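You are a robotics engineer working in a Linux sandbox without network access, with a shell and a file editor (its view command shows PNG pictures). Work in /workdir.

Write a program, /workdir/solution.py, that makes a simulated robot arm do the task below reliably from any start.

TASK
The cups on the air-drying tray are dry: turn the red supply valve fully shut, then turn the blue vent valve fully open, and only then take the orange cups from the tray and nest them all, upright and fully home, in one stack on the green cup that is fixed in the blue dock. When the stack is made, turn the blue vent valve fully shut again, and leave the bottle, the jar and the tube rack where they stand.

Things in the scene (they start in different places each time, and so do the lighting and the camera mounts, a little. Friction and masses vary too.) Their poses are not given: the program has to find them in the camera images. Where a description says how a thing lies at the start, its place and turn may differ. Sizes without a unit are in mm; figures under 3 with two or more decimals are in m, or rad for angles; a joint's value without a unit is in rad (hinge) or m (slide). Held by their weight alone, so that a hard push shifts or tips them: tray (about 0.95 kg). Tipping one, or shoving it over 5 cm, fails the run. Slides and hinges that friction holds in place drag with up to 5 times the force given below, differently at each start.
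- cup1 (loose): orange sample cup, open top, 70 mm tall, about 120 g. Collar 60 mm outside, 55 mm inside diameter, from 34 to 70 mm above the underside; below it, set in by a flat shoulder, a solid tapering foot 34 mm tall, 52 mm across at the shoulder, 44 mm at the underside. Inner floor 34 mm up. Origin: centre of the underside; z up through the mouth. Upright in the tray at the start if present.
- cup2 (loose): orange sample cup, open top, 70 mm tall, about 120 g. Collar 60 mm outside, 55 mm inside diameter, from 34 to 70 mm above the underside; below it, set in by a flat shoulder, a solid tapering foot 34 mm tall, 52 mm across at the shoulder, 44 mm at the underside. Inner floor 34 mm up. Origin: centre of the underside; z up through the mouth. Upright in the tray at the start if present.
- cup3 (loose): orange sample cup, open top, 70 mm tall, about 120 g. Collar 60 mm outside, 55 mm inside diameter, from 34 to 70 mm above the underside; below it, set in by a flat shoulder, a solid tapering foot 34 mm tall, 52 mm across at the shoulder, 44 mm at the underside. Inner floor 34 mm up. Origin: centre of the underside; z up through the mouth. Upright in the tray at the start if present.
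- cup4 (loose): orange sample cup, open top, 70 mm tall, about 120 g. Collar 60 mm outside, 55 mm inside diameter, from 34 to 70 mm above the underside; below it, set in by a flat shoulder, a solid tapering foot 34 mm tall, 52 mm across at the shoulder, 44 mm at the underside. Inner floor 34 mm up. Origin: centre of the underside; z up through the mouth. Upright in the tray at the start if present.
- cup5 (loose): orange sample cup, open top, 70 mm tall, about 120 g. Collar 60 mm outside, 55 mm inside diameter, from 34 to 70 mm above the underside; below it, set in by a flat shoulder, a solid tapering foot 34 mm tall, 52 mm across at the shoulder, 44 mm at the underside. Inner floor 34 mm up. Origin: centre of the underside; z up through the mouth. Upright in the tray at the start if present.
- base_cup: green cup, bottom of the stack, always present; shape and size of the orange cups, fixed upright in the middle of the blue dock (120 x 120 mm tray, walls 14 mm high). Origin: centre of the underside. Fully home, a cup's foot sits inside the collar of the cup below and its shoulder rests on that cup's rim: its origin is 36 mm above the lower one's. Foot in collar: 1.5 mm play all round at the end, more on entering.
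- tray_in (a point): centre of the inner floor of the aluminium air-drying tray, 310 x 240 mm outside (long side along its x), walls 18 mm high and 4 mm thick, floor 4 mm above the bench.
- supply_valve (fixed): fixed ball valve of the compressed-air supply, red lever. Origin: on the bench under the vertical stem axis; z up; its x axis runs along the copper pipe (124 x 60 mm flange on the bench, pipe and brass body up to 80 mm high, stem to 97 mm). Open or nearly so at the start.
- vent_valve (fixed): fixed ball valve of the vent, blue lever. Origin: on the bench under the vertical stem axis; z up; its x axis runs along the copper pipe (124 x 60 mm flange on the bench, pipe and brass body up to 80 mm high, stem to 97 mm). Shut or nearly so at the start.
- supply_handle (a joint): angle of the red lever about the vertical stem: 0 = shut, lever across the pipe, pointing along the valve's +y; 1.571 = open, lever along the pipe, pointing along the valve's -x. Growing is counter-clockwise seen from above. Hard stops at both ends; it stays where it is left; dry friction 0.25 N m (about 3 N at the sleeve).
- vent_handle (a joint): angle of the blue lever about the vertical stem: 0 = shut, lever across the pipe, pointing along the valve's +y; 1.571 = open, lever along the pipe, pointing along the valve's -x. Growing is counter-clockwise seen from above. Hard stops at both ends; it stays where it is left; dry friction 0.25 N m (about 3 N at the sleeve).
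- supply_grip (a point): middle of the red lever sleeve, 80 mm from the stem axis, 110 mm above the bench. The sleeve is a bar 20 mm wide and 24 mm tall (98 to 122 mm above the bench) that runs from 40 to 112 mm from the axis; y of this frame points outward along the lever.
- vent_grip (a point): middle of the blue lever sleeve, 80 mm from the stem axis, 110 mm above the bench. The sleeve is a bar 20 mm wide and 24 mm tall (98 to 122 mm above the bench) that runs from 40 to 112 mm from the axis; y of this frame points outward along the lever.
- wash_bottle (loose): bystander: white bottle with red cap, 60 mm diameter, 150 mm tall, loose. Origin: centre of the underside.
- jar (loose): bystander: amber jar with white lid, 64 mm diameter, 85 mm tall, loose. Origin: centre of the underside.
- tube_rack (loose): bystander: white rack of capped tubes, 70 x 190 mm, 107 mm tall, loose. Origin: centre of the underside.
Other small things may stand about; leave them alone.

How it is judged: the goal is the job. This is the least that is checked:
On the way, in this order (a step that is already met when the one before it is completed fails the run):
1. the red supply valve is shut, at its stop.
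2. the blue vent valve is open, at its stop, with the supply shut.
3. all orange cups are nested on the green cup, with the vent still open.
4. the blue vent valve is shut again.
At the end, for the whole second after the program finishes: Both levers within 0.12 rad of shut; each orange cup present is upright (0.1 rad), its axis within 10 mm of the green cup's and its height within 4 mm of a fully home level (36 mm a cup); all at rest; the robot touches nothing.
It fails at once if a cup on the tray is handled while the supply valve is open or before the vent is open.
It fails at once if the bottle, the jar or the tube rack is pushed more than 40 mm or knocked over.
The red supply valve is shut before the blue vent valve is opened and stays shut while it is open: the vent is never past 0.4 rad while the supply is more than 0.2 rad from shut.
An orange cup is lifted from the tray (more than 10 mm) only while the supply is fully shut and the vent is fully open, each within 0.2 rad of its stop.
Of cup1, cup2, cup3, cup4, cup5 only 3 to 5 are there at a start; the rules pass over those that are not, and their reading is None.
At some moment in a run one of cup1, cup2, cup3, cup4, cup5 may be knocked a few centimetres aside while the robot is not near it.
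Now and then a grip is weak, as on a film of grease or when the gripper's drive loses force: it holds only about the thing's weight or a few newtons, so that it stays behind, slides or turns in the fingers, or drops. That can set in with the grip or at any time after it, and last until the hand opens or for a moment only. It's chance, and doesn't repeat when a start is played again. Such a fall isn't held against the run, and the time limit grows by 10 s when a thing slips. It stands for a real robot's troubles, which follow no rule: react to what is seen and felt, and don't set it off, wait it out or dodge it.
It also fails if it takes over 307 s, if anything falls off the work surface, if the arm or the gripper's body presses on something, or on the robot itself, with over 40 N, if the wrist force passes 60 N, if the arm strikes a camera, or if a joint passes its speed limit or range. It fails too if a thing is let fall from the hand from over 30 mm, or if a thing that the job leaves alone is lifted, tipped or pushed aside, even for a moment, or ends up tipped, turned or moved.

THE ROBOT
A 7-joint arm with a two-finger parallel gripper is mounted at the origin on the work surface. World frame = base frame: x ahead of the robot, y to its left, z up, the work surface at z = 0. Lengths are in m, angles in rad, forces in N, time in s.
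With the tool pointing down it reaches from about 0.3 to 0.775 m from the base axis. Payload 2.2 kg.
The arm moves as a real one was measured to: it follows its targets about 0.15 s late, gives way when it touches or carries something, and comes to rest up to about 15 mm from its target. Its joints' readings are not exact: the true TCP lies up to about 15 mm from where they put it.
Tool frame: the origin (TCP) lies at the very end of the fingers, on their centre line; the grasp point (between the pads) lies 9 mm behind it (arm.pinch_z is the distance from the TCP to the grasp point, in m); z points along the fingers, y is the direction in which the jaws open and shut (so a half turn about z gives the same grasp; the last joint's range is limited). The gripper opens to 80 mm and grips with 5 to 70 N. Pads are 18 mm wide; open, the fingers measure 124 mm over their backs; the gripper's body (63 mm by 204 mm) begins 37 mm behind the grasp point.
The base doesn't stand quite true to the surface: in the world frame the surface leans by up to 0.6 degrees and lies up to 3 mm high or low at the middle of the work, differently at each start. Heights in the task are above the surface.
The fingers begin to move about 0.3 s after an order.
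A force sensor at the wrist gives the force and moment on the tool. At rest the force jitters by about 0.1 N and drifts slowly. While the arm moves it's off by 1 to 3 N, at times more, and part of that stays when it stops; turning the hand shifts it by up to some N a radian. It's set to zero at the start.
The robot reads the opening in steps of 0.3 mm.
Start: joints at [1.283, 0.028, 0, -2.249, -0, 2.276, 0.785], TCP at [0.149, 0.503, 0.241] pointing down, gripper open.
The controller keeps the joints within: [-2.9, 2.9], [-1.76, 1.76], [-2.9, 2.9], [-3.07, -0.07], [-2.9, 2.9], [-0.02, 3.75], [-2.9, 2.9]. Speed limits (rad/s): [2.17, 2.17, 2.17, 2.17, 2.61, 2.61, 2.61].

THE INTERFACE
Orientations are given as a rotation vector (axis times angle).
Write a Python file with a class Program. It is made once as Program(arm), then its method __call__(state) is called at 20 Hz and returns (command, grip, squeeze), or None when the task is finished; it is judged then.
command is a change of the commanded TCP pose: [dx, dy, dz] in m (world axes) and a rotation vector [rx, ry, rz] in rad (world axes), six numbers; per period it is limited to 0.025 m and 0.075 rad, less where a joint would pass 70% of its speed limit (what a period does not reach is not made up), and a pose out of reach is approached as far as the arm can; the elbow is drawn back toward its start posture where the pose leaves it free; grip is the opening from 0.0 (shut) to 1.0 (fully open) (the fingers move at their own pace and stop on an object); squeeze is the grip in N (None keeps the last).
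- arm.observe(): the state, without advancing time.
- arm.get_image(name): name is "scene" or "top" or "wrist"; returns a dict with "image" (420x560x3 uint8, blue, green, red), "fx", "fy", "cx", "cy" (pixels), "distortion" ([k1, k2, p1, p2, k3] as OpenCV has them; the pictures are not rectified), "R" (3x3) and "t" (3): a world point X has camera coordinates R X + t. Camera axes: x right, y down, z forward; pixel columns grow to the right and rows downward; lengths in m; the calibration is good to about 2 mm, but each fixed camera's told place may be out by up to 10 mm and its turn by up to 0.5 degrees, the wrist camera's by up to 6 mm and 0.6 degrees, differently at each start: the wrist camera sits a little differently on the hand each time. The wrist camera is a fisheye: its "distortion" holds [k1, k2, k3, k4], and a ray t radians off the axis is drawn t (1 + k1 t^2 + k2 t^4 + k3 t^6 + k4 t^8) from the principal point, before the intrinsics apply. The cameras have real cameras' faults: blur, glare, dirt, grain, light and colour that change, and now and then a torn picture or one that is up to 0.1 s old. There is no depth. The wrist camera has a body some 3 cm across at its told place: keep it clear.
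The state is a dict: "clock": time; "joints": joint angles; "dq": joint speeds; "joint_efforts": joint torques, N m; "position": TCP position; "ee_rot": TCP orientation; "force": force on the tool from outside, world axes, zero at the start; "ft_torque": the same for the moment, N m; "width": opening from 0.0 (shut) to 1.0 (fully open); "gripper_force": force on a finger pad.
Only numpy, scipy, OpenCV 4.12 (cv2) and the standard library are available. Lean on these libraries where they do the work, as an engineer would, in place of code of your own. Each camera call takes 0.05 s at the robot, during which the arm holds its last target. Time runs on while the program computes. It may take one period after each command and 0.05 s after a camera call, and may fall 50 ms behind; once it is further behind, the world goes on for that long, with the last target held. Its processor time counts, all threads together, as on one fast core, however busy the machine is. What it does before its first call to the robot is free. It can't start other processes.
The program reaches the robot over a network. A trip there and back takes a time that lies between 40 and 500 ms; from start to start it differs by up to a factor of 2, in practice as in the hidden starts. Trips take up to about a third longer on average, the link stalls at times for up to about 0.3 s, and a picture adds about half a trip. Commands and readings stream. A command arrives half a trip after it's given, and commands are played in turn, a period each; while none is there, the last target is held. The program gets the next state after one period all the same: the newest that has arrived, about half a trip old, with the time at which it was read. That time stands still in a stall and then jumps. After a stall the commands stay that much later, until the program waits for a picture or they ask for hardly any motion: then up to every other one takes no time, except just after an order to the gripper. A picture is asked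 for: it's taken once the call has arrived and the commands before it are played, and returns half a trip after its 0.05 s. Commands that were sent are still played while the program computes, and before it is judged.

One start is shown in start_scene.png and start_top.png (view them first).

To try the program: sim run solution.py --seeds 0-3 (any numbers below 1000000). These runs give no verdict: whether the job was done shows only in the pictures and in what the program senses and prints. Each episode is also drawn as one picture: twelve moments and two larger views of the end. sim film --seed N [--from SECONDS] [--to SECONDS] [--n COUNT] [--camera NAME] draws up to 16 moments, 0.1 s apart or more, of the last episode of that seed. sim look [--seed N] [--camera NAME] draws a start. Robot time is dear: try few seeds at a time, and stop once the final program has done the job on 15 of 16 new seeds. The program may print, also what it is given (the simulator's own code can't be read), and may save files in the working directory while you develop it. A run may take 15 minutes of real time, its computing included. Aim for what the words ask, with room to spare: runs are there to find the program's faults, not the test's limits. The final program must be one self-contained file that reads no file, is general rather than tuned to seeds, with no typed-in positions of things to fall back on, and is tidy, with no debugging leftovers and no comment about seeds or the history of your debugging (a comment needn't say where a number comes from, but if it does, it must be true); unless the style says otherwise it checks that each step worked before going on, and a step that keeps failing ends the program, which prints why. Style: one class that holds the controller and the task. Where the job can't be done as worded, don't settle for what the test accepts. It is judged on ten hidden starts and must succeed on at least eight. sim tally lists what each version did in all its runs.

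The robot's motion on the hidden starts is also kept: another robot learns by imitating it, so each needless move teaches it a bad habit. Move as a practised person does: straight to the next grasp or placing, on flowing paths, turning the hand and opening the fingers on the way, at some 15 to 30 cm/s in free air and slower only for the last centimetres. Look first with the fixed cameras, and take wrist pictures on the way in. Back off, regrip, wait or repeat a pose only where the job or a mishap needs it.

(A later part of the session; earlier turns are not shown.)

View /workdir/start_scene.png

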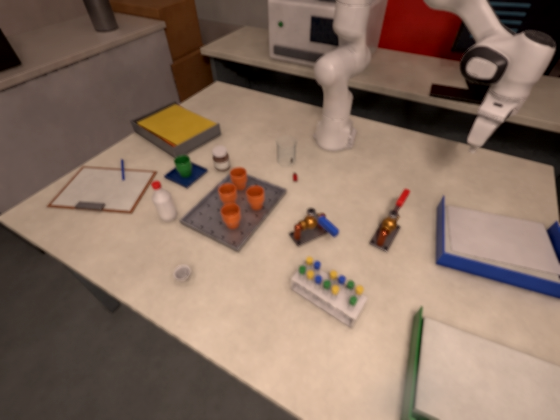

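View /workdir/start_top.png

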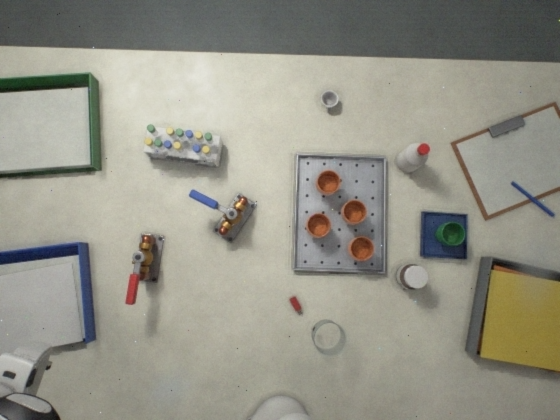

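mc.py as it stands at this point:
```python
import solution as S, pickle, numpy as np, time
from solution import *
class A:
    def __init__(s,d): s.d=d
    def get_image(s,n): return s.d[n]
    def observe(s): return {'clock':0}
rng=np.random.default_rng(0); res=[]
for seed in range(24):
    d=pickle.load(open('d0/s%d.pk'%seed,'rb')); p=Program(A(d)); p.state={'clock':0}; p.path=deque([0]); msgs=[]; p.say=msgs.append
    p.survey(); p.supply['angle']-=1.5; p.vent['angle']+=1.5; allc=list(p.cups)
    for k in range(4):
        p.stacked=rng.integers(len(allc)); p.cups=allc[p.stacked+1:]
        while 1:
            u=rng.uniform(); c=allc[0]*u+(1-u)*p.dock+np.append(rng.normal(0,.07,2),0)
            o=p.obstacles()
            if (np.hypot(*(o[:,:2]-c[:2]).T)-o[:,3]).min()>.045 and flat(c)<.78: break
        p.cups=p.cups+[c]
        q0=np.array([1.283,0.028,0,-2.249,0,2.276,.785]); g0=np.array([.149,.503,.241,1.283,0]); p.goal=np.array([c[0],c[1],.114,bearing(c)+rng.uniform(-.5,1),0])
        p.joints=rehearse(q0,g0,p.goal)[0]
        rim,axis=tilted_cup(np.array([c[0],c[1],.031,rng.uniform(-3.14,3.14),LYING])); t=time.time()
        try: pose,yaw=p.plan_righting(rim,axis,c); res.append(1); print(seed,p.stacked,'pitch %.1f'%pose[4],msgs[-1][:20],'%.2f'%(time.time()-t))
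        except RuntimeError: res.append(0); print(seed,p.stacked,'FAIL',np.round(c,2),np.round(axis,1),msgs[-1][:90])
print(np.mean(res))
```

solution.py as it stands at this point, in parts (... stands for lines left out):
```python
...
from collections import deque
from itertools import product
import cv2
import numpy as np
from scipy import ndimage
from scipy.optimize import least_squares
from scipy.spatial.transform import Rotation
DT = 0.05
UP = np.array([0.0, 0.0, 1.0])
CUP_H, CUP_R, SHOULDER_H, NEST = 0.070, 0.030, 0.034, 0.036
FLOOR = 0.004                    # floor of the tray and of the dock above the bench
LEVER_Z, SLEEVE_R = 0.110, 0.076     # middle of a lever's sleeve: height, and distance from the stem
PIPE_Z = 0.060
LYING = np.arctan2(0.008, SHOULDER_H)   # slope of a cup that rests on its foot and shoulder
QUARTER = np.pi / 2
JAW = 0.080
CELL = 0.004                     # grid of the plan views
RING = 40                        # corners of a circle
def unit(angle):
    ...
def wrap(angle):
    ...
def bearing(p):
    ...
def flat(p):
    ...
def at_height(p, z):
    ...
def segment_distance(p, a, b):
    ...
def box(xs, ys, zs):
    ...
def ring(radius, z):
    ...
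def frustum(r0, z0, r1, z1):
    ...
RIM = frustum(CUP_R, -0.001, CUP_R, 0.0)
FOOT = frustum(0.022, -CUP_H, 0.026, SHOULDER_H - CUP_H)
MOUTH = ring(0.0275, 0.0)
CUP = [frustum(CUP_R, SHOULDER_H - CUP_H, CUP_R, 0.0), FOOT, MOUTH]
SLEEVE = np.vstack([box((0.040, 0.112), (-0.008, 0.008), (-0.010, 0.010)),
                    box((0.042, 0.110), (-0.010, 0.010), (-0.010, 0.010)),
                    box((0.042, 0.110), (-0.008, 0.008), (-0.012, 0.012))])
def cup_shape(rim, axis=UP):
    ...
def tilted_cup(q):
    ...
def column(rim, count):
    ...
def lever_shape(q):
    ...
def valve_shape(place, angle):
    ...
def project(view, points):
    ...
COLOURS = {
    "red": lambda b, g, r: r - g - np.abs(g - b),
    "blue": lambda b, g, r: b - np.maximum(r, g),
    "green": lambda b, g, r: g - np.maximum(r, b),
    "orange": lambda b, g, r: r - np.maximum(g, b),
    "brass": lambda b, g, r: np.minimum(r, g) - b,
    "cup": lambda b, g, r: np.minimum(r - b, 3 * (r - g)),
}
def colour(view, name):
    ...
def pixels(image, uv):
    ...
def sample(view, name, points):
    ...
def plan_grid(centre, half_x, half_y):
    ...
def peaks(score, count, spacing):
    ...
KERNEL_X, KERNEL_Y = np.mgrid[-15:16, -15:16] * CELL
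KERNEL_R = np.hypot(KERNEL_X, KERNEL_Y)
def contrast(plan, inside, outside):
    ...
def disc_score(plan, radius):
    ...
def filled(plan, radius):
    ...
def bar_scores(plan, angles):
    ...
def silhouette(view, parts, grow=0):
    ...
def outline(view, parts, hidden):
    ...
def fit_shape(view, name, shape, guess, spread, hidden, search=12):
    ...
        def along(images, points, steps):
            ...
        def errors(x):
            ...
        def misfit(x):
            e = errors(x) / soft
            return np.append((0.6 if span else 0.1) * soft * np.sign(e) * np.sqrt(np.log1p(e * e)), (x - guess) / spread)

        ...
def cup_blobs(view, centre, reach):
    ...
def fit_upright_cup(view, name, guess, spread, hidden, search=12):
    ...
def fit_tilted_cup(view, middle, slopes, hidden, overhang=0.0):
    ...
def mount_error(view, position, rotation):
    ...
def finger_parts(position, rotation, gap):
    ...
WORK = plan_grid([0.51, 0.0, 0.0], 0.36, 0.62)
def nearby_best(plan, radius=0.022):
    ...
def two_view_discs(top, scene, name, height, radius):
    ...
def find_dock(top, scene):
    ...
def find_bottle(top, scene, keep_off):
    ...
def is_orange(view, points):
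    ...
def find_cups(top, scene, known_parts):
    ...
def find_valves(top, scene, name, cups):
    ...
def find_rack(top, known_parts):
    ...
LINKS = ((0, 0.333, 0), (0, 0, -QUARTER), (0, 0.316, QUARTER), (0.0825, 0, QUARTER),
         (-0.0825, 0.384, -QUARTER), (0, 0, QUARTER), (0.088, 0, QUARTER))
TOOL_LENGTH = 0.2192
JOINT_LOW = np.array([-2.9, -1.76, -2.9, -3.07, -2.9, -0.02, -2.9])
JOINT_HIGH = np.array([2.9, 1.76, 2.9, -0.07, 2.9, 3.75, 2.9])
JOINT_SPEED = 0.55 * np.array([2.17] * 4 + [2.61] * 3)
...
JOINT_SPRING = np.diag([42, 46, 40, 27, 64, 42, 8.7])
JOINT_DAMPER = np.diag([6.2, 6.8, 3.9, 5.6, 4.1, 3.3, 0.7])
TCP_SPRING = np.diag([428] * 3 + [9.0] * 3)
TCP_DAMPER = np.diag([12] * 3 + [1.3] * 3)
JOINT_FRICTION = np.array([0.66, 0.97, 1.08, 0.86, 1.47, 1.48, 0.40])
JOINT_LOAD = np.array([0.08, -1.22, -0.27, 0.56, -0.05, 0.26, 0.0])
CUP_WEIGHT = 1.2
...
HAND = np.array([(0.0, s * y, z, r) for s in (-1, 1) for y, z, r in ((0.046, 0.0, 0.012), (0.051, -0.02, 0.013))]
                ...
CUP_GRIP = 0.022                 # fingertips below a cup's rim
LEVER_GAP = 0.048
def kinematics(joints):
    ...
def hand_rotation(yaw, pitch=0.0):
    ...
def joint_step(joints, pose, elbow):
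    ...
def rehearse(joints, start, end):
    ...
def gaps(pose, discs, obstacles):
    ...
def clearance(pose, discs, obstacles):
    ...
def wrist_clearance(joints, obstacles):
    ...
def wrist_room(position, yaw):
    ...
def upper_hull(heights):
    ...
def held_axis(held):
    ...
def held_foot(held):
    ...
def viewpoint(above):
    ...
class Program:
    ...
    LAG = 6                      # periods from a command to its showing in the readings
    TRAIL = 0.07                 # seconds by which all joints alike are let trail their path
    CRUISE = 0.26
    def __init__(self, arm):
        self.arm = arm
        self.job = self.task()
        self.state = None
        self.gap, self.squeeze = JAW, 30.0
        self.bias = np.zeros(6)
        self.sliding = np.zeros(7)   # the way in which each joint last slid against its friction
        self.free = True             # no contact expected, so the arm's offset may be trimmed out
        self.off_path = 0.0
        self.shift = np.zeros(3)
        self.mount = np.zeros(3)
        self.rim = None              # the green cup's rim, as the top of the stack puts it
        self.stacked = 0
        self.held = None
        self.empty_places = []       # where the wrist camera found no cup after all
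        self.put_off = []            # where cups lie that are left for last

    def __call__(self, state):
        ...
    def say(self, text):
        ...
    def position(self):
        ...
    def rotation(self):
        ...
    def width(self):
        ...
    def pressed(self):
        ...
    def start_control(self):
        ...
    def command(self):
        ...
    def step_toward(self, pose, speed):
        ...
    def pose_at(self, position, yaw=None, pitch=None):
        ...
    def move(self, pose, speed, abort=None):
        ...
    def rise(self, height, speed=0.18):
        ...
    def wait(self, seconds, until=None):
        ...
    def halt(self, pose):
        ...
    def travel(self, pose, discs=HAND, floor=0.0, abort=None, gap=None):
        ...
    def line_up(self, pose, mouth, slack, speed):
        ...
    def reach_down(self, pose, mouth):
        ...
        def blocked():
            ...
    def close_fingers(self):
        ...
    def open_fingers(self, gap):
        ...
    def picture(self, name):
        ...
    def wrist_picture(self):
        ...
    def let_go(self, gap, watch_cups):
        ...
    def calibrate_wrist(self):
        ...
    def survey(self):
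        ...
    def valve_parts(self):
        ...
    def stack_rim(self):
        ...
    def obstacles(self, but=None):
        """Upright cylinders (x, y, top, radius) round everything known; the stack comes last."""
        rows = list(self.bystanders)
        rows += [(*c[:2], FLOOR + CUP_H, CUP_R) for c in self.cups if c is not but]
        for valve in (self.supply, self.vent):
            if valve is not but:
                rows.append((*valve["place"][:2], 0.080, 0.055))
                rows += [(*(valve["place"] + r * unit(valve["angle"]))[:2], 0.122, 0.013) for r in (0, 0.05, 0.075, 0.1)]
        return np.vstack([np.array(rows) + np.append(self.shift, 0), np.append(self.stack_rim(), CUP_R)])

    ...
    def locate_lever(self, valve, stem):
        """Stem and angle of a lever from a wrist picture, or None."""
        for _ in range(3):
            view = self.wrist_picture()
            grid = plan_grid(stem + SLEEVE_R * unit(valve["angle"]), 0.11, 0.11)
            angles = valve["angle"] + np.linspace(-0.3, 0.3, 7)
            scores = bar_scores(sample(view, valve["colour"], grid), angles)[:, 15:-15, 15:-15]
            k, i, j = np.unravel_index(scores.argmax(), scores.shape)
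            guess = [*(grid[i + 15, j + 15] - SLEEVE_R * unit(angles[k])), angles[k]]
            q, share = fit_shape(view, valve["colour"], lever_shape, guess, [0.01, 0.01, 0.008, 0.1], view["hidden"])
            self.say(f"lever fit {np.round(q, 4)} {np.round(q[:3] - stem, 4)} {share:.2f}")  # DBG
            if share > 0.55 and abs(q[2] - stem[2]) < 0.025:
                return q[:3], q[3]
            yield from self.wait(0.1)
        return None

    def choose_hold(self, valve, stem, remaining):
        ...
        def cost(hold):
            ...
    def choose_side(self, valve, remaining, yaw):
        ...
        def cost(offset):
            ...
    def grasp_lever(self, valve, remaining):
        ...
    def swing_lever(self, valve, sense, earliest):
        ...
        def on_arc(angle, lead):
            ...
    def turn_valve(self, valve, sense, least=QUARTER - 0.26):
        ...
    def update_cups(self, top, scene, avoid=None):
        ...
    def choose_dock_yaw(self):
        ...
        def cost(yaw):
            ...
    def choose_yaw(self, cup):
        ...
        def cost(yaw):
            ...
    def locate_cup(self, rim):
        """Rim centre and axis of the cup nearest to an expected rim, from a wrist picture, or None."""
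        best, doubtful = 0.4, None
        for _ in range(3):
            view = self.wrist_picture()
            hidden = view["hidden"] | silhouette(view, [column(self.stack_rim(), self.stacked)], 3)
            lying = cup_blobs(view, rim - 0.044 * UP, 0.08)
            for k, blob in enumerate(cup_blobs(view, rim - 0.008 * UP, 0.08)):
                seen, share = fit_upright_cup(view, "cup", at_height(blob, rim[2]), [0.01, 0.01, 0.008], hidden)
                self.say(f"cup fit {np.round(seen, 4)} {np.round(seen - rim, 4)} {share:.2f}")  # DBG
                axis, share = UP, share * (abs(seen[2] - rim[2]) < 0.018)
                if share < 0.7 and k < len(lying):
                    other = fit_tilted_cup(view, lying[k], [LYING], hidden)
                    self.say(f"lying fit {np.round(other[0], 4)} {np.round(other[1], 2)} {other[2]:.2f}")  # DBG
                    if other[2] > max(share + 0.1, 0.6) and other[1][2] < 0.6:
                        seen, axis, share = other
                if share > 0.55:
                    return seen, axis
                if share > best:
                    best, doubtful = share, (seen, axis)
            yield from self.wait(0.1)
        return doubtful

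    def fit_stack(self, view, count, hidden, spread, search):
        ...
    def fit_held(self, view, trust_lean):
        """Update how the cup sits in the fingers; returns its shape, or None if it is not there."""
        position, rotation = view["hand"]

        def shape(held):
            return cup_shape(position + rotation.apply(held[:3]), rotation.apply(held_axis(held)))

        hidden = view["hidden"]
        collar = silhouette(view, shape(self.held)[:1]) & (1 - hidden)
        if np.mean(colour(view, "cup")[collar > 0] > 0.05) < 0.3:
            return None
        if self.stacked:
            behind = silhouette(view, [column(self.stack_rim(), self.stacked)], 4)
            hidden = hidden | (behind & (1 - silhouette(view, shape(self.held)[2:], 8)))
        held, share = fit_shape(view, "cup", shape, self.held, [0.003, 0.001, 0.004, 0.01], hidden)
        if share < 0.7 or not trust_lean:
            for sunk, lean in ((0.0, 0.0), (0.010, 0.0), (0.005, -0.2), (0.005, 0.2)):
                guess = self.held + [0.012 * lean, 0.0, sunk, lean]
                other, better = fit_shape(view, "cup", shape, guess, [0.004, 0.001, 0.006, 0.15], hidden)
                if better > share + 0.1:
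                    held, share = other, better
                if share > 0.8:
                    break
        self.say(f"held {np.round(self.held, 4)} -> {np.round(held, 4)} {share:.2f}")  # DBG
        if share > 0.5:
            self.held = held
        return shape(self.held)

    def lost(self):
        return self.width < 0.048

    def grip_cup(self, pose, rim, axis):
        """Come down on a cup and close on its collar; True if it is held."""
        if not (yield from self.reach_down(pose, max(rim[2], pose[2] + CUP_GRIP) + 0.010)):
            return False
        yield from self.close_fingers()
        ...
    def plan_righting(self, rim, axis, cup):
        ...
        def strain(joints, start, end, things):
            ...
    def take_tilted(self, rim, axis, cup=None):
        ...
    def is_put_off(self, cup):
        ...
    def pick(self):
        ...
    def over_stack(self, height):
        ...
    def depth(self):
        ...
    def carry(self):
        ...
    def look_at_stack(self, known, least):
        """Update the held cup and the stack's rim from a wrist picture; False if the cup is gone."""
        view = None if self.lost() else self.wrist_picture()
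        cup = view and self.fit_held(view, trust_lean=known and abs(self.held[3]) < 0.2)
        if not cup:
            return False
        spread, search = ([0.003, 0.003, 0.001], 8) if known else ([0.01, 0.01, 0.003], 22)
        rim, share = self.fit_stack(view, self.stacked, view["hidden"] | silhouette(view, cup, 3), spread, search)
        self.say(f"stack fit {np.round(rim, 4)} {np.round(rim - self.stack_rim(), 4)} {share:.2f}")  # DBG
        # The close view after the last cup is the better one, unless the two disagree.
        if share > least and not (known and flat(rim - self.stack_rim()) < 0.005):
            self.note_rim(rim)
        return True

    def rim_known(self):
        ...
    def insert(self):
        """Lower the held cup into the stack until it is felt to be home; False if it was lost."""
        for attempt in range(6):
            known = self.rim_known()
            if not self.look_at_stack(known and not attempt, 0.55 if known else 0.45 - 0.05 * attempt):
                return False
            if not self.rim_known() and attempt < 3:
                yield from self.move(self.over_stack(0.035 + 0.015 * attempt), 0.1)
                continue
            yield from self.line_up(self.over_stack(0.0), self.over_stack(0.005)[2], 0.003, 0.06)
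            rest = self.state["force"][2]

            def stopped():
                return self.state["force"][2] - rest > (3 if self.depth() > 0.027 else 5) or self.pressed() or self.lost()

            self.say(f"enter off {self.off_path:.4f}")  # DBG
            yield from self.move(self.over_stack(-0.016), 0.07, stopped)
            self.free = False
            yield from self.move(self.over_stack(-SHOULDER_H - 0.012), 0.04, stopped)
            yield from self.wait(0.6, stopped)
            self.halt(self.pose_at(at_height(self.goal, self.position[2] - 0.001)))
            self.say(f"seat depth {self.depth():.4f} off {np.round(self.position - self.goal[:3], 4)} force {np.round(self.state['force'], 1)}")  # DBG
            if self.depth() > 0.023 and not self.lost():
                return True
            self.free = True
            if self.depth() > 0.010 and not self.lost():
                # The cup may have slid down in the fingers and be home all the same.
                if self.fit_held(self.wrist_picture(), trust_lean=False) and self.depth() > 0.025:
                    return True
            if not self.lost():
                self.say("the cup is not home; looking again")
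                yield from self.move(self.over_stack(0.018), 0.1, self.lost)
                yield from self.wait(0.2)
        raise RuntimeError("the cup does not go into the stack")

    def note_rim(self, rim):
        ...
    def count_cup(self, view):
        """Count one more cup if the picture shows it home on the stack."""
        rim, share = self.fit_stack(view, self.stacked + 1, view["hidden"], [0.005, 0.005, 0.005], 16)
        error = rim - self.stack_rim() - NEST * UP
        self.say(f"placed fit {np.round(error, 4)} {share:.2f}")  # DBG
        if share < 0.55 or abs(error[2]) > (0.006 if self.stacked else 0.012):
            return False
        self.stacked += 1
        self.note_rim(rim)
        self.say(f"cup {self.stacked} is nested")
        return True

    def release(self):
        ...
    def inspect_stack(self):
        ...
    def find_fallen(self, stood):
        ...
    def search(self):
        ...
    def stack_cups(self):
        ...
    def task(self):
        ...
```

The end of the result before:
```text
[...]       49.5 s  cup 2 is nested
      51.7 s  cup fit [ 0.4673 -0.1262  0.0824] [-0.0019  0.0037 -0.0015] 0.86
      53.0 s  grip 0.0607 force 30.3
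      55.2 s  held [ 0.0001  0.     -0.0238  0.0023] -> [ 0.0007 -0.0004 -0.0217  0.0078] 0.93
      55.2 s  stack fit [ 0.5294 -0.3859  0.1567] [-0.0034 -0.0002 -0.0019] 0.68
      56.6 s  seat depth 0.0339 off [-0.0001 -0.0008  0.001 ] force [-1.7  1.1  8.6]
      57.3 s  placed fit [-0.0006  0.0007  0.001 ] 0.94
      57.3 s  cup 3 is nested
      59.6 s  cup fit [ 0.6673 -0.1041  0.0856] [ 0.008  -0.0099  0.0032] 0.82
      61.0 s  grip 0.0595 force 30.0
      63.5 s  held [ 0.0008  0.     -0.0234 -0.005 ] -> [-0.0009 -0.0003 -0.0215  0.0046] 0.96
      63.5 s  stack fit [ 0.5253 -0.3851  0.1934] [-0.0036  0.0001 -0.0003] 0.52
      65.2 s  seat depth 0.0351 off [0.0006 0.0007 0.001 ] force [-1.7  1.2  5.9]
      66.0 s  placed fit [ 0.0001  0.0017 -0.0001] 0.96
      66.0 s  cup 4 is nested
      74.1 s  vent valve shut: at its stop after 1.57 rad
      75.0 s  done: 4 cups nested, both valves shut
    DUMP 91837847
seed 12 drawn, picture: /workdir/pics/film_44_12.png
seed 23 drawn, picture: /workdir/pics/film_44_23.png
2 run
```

```bash
cd /workdir && python3 - <<'P'
s=open('part2.py').read()
def rep(a,b):
    global s
    assert s.count(a)==1,(s.count(a),a)
    s=s.replace(a,b)
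rep('''        collar = silhouette(view, shape(self.held)[:1]) & (1 - hidden)
        if np.mean(colour(view, "cup")[collar > 0] > 0.05) < 0.3:
            return None
''','')
rep("returns its shape, or None if it is not there.","returns its shape.")
rep('''        view = None if self.lost() else self.wrist_picture()
        cup = view and self.fit_held(view, trust_lean=known and abs(self.held[3]) < 0.2)
        if not cup:
            return False
''','''        view = self.wrist_picture()
        if self.lost():
            return
        cup = self.fit_held(view, trust_lean=known and abs(self.held[3]) < 0.2)
''')
rep("from a wrist picture; False if the cup is gone.","from a wrist picture.")
rep('''            self.note_rim(rim)
        return True

    def rim_known''','''            self.note_rim(rim)

    def rim_known''')
rep('''            if not self.look_at_stack(known and not attempt, 0.55 if known else 0.45 - 0.05 * attempt):
                return False
''','''            self.look_at_stack(known and not attempt, 0.55 if known else 0.45 - 0.05 * attempt)
            if self.lost():
                return False
''')
rep('''                if self.fit_held(self.wrist_picture(), trust_lean=False) and self.depth() > 0.025:
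                    return True
            if not self.lost():
                self.say("the cup is not home; looking again")
                yield from self.move(self.over_stack(0.018), 0.1, self.lost)
                yield from self.wait(0.2)
''','''                self.fit_held(self.wrist_picture(), trust_lean=False)
                if self.depth() > 0.025 and not self.lost():
                    return True
            if self.lost():
                return False
            self.say("the cup is not home; looking again")
            yield from self.move(self.over_stack(0.018), 0.1, self.lost)
            yield from self.wait(0.2)
''')
rep('''                return self.state["force"][2] - rest > (3 if self.depth() > 0.027 else 5) or self.pressed() or self.lost()
''','''                push = self.state["force"][2] - rest
                return push > (3 if self.depth() > 0.027 else 5) or self.pressed() or self.lost()
''')
rep('''        self.stacked = 0
        self.held = None
''','''        self.rim_turn = None         # the hand's yaw and pitch when that was seen
        self.stacked = 0
        self.held = None             # the cup in the fingers: its rim in the tool frame, and its lean
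        self.dock_yaw = None         # the hand's usual yaw at the stack
        self.place_yaw = None        # and its yaw there for the cup that is held
        self.fixed_views = None      # the latest top and scene pictures
''')
rep('''    def lost(self):
''','''    def lost(self):
        """Whether the fingers have shut further than a cup would let them."""
''')
rep('''                rows += [(*(valve["place"] + r * unit(valve["angle"]))[:2], 0.122, 0.013) for r in (0, 0.05, 0.075, 0.1)]
''','''                along = unit(valve["angle"])
                rows += [(*(valve["place"] + r * along)[:2], 0.122, 0.013) for r in (0, 0.05, 0.075, 0.1)]
''')
open('part2.py','w').write(s)
s=open('part1.py').read()
rep('''            return np.append((0.6 if span else 0.1) * soft * np.sign(e) * np.sqrt(np.log1p(e * e)), (x - guess) / spread)
''','''            robust = soft * np.sign(e) * np.sqrt(np.log1p(e * e))
            return np.append((0.6 if span else 0.1) * robust, (x - guess) / spread)
''')
open('part1.py','w').write(s)
P
cat > fin.sh <<'P'
cat part1.py part2.py | grep -v '# DBG' | python3 -c "import sys; print(sys.stdin.read().rstrip())" > solution.py
P
bash fin.sh; awk 'length>120{print FILENAME": "FNR": "length}' solution.py; python3 -m pyflakes solution.py 2>&1 | head; python3 -c "import solution"; grep -n "^# ---" -B3 solution.py | sed -n 1,30p; sed -n '/# -* cups/,$p' solution.py
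```

```text
27-RING = 40                        # corners of a circle
28-
29-
30:# ---------------------------------------------------------------- geometry
--
105-    return [frustum(0.055, 0.0, 0.055, 0.080) + place] + lever_shape([*(place + LEVER_Z * UP), angle])
106-
107-
108:# ---------------------------------------------------------------- pictures
--
354-    return parts + [rotation.apply(box((-0.03, 0.031), np.linspace(-0.06, 0.06, 5), (-0.062, -0.07))) + position]
355-
356-
357:# ---------------------------------------------------------------- the fixed cameras
--
451-    return [WORK[ij] for ij in peaks(caps, 12, 0.02) if caps[ij] > 0.3 * caps.max()]
452-
453-
454:# ---------------------------------------------------------------- the arm and the hand
    # ------------------------------------------------------------ cups

    def update_cups(self, top, scene, avoid=None):
        """Follow the cups that are left; one that is out of sight keeps its last place."""
        stack = column(self.dock + (FLOOR + CUP_H + self.stacked * NEST) * UP, self.stacked)
        if avoid is not None:
            self.empty_places.append(avoid)
        seen = [c for c in find_cups(top, scene, [stack] + self.valve_parts())
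                if any(flat(c - place) < reach for place, reach in self.regions)
                and all(flat(c - place) > 0.02 for place in self.empty_places)]
        if len(seen) < max(len(self.cups), self.total - self.stacked):
            seen += [c for c in self.cups if all(flat(c - s) > 0.06 for s in seen)]
        self.cups = seen

    def choose_dock_yaw(self):
        """The yaw for nesting upright-held cups: near the present one, and clear of the bottle."""
        position, obstacles = self.stack_rim() + (NEST - CUP_GRIP) * UP, self.obstacles()[:-1]

        def cost(yaw):
            room = clearance(self.pose_at(position, yaw, 0.0), HAND, obstacles)
            return abs(yaw - self.goal[3]) + 40 * max(0, 0.45 - wrist_room(position, yaw)) + 100 * max(0, 0.03 - room)

        return min(np.arange(-2.8, 3.8, 0.1), key=cost)

    def choose_yaw(self, cup):
        """The least turn of the hand that leaves room round a cup: its cost and the yaw."""
        position, obstacles = cup + self.shift + (FLOOR + CUP_H - CUP_GRIP) * UP, self.obstacles(cup)

        def cost(yaw):
            room = clearance(self.pose_at(position, yaw, 0.0), HAND, obstacles)
            return (abs(yaw - self.goal[3]) + abs(yaw - self.dock_yaw)
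                    + 40 * max(0, 0.25 - wrist_room(position, yaw)) + 200 * max(0, 0.016 - room))

        return min((cost(y), y) for y in self.dock_yaw + np.arange(-2.7, 1.6, 0.15))

    def locate_cup(self, rim):
        """Rim centre and axis of the cup nearest to an expected rim, from a wrist picture, or None."""
        best, doubtful = 0.4, None
        for _ in range(3):
            view = self.wrist_picture()
            hidden = view["hidden"] | silhouette(view, [column(self.stack_rim(), self.stacked)], 3)
            lying = cup_blobs(view, rim - 0.044 * UP, 0.08)
            for k, blob in enumerate(cup_blobs(view, rim - 0.008 * UP, 0.08)):
                seen, share = fit_upright_cup(view, "cup", at_height(blob, rim[2]), [0.01, 0.01, 0.008], hidden)
                axis, share = UP, share * (abs(seen[2] - rim[2]) < 0.018)
                if share < 0.7 and k < len(lying):
                    other = fit_tilted_cup(view, lying[k], [LYING], hidden)
                    if other[2] > max(share + 0.1, 0.6) and other[1][2] < 0.6:
                        seen, axis, share = other
                if share > 0.55:
                    return seen, axis
                if share > best:
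                    best, doubtful = share, (seen, axis)
            yield from self.wait(0.1)
        return doubtful

    def fit_stack(self, view, count, hidden, spread, search):
        """The top rim of a stack of `count` cups, and how well that fits the picture."""
        rim = self.stack_rim() + (count - self.stacked) * NEST * UP
        if count:
            below = silhouette(view, [column(rim - NEST * UP, count - 1)], 3)
            hidden = hidden | (below & (1 - silhouette(view, [MOUTH + rim], 7)))
        name = "cup" if count else "green"
        if self.held is None:
            return fit_upright_cup(view, name, rim, spread, hidden, search)
        return fit_shape(view, name, cup_shape, rim, spread, hidden, search)

    def fit_held(self, view, trust_lean):
        """Update how the cup sits in the fingers; returns its shape."""
        position, rotation = view["hand"]

        def shape(held):
            return cup_shape(position + rotation.apply(held[:3]), rotation.apply(held_axis(held)))

        hidden = view["hidden"]
        if self.stacked:
            behind = silhouette(view, [column(self.stack_rim(), self.stacked)], 4)
            hidden = hidden | (behind & (1 - silhouette(view, shape(self.held)[2:], 8)))
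        held, share = fit_shape(view, "cup", shape, self.held, [0.003, 0.001, 0.004, 0.01], hidden)
        if share < 0.7 or not trust_lean:
            for sunk, lean in ((0.0, 0.0), (0.010, 0.0), (0.005, -0.2), (0.005, 0.2)):
                guess = self.held + [0.012 * lean, 0.0, sunk, lean]
                other, better = fit_shape(view, "cup", shape, guess, [0.004, 0.001, 0.006, 0.15], hidden)
                if better > share + 0.1:
                    held, share = other, better
                if share > 0.8:
                    break
        if share > 0.5:
            self.held = held
        return shape(self.held)

    def lost(self):
        """Whether the fingers have shut further than a cup would let them."""
        return self.width < 0.048

    def grip_cup(self, pose, rim, axis):
        """Come down on a cup and close on its collar; True if it is held."""
        if not (yield from self.reach_down(pose, max(rim[2], pose[2] + CUP_GRIP) + 0.010)):
            return False
        yield from self.close_fingers()
        if abs(self.width - 2 * CUP_R) > 0.006 or self.state["gripper_force"] < 0.3 * self.squeeze:
            self.say("the grip on the cup is not sound")
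            yield from self.open_fingers(JAW)
            return False
        (x, _, z), (ahead, _, down) = self.rotation.inv().apply([rim - self.position, axis])
        self.held = np.array([x, 0.0, z, np.arctan2(ahead, -down)])
        return True

    def plan_righting(self, rim, axis, cup):
        """A slanting grasp of a tilted cup, and a yaw at the dock, such that swinging the hand
        over stands the cup upright above the stack: the cost, the grasp and the yaw."""
        obstacles, tilt, grasps, plans = self.obstacles(cup), np.arccos(axis[2]), [], []

        def strain(joints, start, end, things):
            joints, room = rehearse(joints, start, end)
            over_bench = gaps(end, HAND[4:], np.append(self.shift, 0)[None])[1].min() - 0.010
            free = min(clearance(end, HAND, things), wrist_clearance(joints, things), over_bench)
            return 30 * max(0, 0.1 - room) + 150 * max(0, 0.012 - free), joints

        for side, slant, turns in product((1, -1), tilt * np.array([0.52, 0.37, 0.67, 0.22, 0.0]), (-1, 0, 1)):
            yaw = bearing(-side * axis) + 2 * np.pi * turns
            fingers = hand_rotation(yaw, side * slant).apply(UP)
            pose = self.pose_at(rim - 0.015 * axis + 0.007 * fingers, yaw, side * slant)
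            if wrist_room(pose, yaw) > -0.3:
                cost, joints = strain(self.joints, self.goal, pose, obstacles)
                cost += abs(slant - tilt / 2) + 0.1 * abs(yaw - self.goal[3])
                grasps.append((cost, pose, joints, side * (slant - tilt)))
        for cost, pose, joints, pitch in sorted(grasps, key=lambda g: g[0])[:3]:
            for yaw in np.arange(-2.8, 3.3, 0.4):
                end = self.pose_at(self.stack_rim() + 0.016 * UP, yaw, pitch)
                view = viewpoint(end + np.append(0.08 * UP, [0, 0]))
                first, there = strain(joints, pose, view, obstacles[:-1])
                second = strain(there, view, end, obstacles[:-1])[0]
                plans.append((cost + 0.2 * abs(yaw - pose[3]) + max(first, second), pose, yaw))
        return min(plans, key=lambda plan: plan[0], default=(np.inf, None, None))

    def take_tilted(self, rim, axis, cup=None):
        """Grasp a cup that is not upright; True if it is held.  One that is hard to get at is
        put off until the others are out of the way."""
        cost, pose, self.place_yaw = self.plan_righting(rim, axis, cup)
        if cost > 2 and cup is not None and any(c is not cup and not self.is_put_off(c) for c in self.cups):
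            self.say("it is hard to get at; taking the others first")
            self.put_off.append(cup.copy())
            return False
        if cost > 4.5:
            raise RuntimeError("a cup lies where the hand cannot take it and stand it up")
        yield from self.travel(np.append(pose[:3] + 0.06 * UP, pose[3:]))
        return (yield from self.grip_cup(pose, rim, axis))

    def is_put_off(self, cup):
        return any(flat(cup - place) < 0.05 for place in self.put_off)

    def pick(self):
        """Grasp the handiest cup by its collar; returns where it stood, or None."""
        plans = [(*self.choose_yaw(c), i) for i, c in enumerate(self.cups)]
        _, yaw, index = min(plans, key=lambda p: p[0] + 8 * flat(self.cups[p[2]] - self.dock)
                            + 100 * self.is_put_off(self.cups[p[2]]))
        cup = self.cups[index]
        expected = cup + self.shift + (FLOOR + CUP_H) * UP
        lift = 0.085 if flat(expected - self.goal[:3]) > 0.03 else 0.040
        yield from self.travel(self.pose_at(expected + lift * UP, yaw, 0.0), gap=JAW)
        yield from self.move(self.pose_at(expected + 0.040 * UP), 0.11)
        seen = yield from self.locate_cup(expected)
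        if seen is None:
            self.say("no cup where one was expected")
            del self.cups[index]
            self.update_cups(self.picture("top"), self.picture("scene"), avoid=cup)
            return None
        rim, axis = seen
        if axis is not UP:
            self.say("the cup lies on its side")
            cup[:2] = (rim - CUP_H / 2 * axis - self.shift)[:2]
            return self.cups.pop(index) if (yield from self.take_tilted(rim, axis, cup)) else None
        if flat(rim - expected) < 0.02:
            self.shift += rim - expected
        else:
            self.shift[2] += rim[2] - expected[2]
            cup[:2] = (rim - self.shift)[:2]
            yaw = self.choose_yaw(cup)[1]
        pose, self.place_yaw = self.pose_at(rim - CUP_GRIP * UP, yaw), self.dock_yaw
        if flat(pose[:3] - self.goal[:3]) > 0.03 or abs(yaw - self.goal[3]) > 0.2:
            yield from self.travel(self.pose_at(rim + 0.038 * UP, yaw))
        return self.cups.pop(index) if (yield from self.grip_cup(pose, rim, axis)) else None

    def over_stack(self, height):
        """The pose that holds the cup upright on the stack's axis, its foot `height` above the top rim."""
        pitch = self.held[3] if abs(self.held[3]) > 0.04 else 0.0
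        foot = hand_rotation(self.place_yaw, pitch).apply(held_foot(self.held))
        return self.pose_at(self.stack_rim() + height * UP - foot, self.place_yaw, pitch)

    def depth(self):
        """How far the held cup's foot is below the stack's top rim."""
        return self.stack_rim()[2] - (self.position + self.rotation.apply(held_foot(self.held)))[2]

    def carry(self):
        """Take the held cup to just above the stack, high enough for any low thing on the bench."""
        above = self.over_stack(0.045)
        floor = above[2] - self.stack_rim()[2] - 0.045 + self.shift[2] + 0.105
        discs = np.vstack([HAND, np.append(held_foot(self.held), CUP_R)])
        if viewpoint(above) is not above:
            yield from self.travel(viewpoint(above), discs, floor, self.lost)
            yield from self.wait(0.5, self.lost)
            self.look_at_stack(known=False, least=0.4)
            above = self.over_stack(0.045)
        yield from self.travel(above, discs, floor, self.lost)
        yield from self.move(self.over_stack(0.020), 0.07, lambda: self.lost() or self.pressed())

    def look_at_stack(self, known, least):
        """Update the held cup and the stack's rim from a wrist picture."""
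        view = self.wrist_picture()
        if self.lost():
            return
        cup = self.fit_held(view, trust_lean=known and abs(self.held[3]) < 0.2)
        spread, search = ([0.003, 0.003, 0.001], 8) if known else ([0.01, 0.01, 0.003], 22)
        rim, share = self.fit_stack(view, self.stacked, view["hidden"] | silhouette(view, cup, 3), spread, search)
        # The close view after the last cup is the better one, unless the two disagree.
        if share > least and not (known and flat(rim - self.stack_rim()) < 0.005):
            self.note_rim(rim)

    def rim_known(self):
        """Whether the stack's rim has been seen with the hand turned as it is now."""
        return self.rim is not None and np.all(np.abs(self.rim_turn - self.goal[3:]) < [0.1, 0.3])

    def insert(self):
        """Lower the held cup into the stack until it is felt to be home; False if it was lost."""
        for attempt in range(6):
            known = self.rim_known()
            self.look_at_stack(known and not attempt, 0.55 if known else 0.45 - 0.05 * attempt)
            if self.lost():
                return False
            if not self.rim_known() and attempt < 3:
                yield from self.move(self.over_stack(0.035 + 0.015 * attempt), 0.1)
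                continue
            yield from self.line_up(self.over_stack(0.0), self.over_stack(0.005)[2], 0.003, 0.06)
            rest = self.state["force"][2]

            def stopped():
                push = self.state["force"][2] - rest
                return push > (3 if self.depth() > 0.027 else 5) or self.pressed() or self.lost()

            yield from self.move(self.over_stack(-0.016), 0.07, stopped)
            self.free = False
            yield from self.move(self.over_stack(-SHOULDER_H - 0.012), 0.04, stopped)
            yield from self.wait(0.6, stopped)
            self.halt(self.pose_at(at_height(self.goal, self.position[2] - 0.001)))
            if self.depth() > 0.023 and not self.lost():
                return True
            self.free = True
            if self.depth() > 0.010 and not self.lost():
                # The cup may have slid down in the fingers and be home all the same.
                self.fit_held(self.wrist_picture(), trust_lean=False)
                if self.depth() > 0.025 and not self.lost():
                    return True
            if self.lost():
                return False
            self.say("the cup is not home; looking again")
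            yield from self.move(self.over_stack(0.018), 0.1, self.lost)
            yield from self.wait(0.2)
        raise RuntimeError("the cup does not go into the stack")

    def note_rim(self, rim):
        self.rim, self.rim_turn = rim - self.stacked * NEST * UP, self.goal[3:].copy()

    def count_cup(self, view):
        """Count one more cup if the picture shows it home on the stack."""
        rim, share = self.fit_stack(view, self.stacked + 1, view["hidden"], [0.005, 0.005, 0.005], 16)
        error = rim - self.stack_rim() - NEST * UP
        if share < 0.55 or abs(error[2]) > (0.006 if self.stacked else 0.012):
            return False
        self.stacked += 1
        self.note_rim(rim)
        self.say(f"cup {self.stacked} is nested")
        return True

    def release(self):
        """Let go of the cup and check that it is home."""
        view = yield from self.let_go(JAW, watch_cups=True)
        if not self.count_cup(view):
            return False
        yield from self.rise(0.018)
        self.update_cups(*self.fixed_views)
        yield from self.rise(0.009)
        return True

    def inspect_stack(self):
        """See whether a cup has come down on the stack: count it if it is home, take it if it is askew."""
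        for _ in range(3):
            yield from self.travel(self.pose_at(self.stack_rim() + 0.105 * UP, self.dock_yaw, 0.0), gap=JAW)
            yield from self.wait(0.3)
            view = self.wrist_picture()
            if self.count_cup(view):
                return True
            bare = self.fit_stack(view, self.stacked, view["hidden"], [0.006, 0.006, 0.003], 14)[1]
            if bare > 0.65:
                return False
            middle = self.stack_rim() + 0.025 * UP
            rim, axis, share = fit_tilted_cup(view, middle, (1.3, 0.9, 0.6, 0.3), view["hidden"], 0.01)
            if share > max(0.55, bare) and rim[2] > middle[2]:
                self.say("the cup sits askew on the stack; setting it in again")
                if (yield from self.take_tilted(rim, axis)):
                    yield from self.carry()
                    return False
            elif bare > 0.5:
                return False
        raise RuntimeError("the top of the stack cannot be made out or cleared")

    def find_fallen(self, stood):
        """Account for the cup that has left the fingers."""
        self.say("the cup is out of the fingers")
        where, lifted = at_height(self.position, 0.0), self.position[2] - self.shift[2] - FLOOR - CUP_H
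        self.halt(self.pose_at(at_height(self.goal, max(self.goal[2], self.position[2] + 0.01))))
        self.gap, self.held, self.free = JAW, None, True
        self.total = max(self.total, self.stacked + len(self.cups) + 1)
        yield from self.wait(0.3)
        yield from self.open_fingers(JAW)
        if lifted < 0.06 and flat(where - self.shift - stood) < 0.03:
            self.cups.append(stood)
            return
        self.regions.append((where, 0.4))
        self.empty_places.clear()
        if flat(where - self.stack_rim()) < 0.05:
            yield from self.inspect_stack()
        if self.held is None:
            self.update_cups(self.picture("top"), self.picture("scene"))

    def search(self):
        """Clear the fixed cameras' view and look for the cups that are not accounted for."""
        self.say("looking for a missing cup")
        aside = at_height(self.vent["place"], 0.28)
        yield from self.travel(self.pose_at(aside, self.dock_yaw, 0.0), gap=JAW)
        yield from self.wait(0.3)
        for _ in range(2):
            self.update_cups(self.picture("top"), self.picture("scene"))
            if self.cups:
                return
        if len(self.regions) == 1 and self.stacked >= 3:
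            self.total = self.stacked    # nothing fell, so the first count was too high
        elif not (yield from self.inspect_stack()) and self.held is None:
            raise RuntimeError("a cup cannot be found")

    def stack_cups(self):
        yield from self.rise(0.018)
        self.update_cups(*self.fixed_views)
        self.dock_yaw = self.choose_dock_yaw()
        yield from self.rise(0.009)
        stood, tries = self.dock, 0
        while self.held is not None or self.cups or self.stacked < self.total:
            stacked, tries = self.stacked, tries + 1
            if tries > 6:
                raise RuntimeError("six tries in a row have not added a cup to the stack")
            if self.held is None and not self.cups:
                yield from self.search()
            elif self.held is None:
                stood = yield from self.pick()
                if stood is not None:
                    yield from self.carry()
            if self.held is not None and not ((yield from self.insert()) and (yield from self.release())):
                yield from self.find_fallen(self.dock if stood is None else stood)
            if self.stacked > stacked:
                tries = 0

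    # ------------------------------------------------------------ the job

    def task(self):
        self.start_control()
        try:
            self.calibrate_wrist()
            self.survey()
            yield from self.turn_valve(self.supply, -1)
            yield from self.turn_valve(self.vent, +1)
            yield from self.stack_cups()
            yield from self.turn_valve(self.vent, -1, least=QUARTER - 0.15)
        except RuntimeError as reason:
            self.say(f"stopped: {reason}")
            return
        yield from self.rise(0.06)
        yield from self.wait(0.5)
        self.say(f"done: {self.stacked} cups nested, both valves shut")
```

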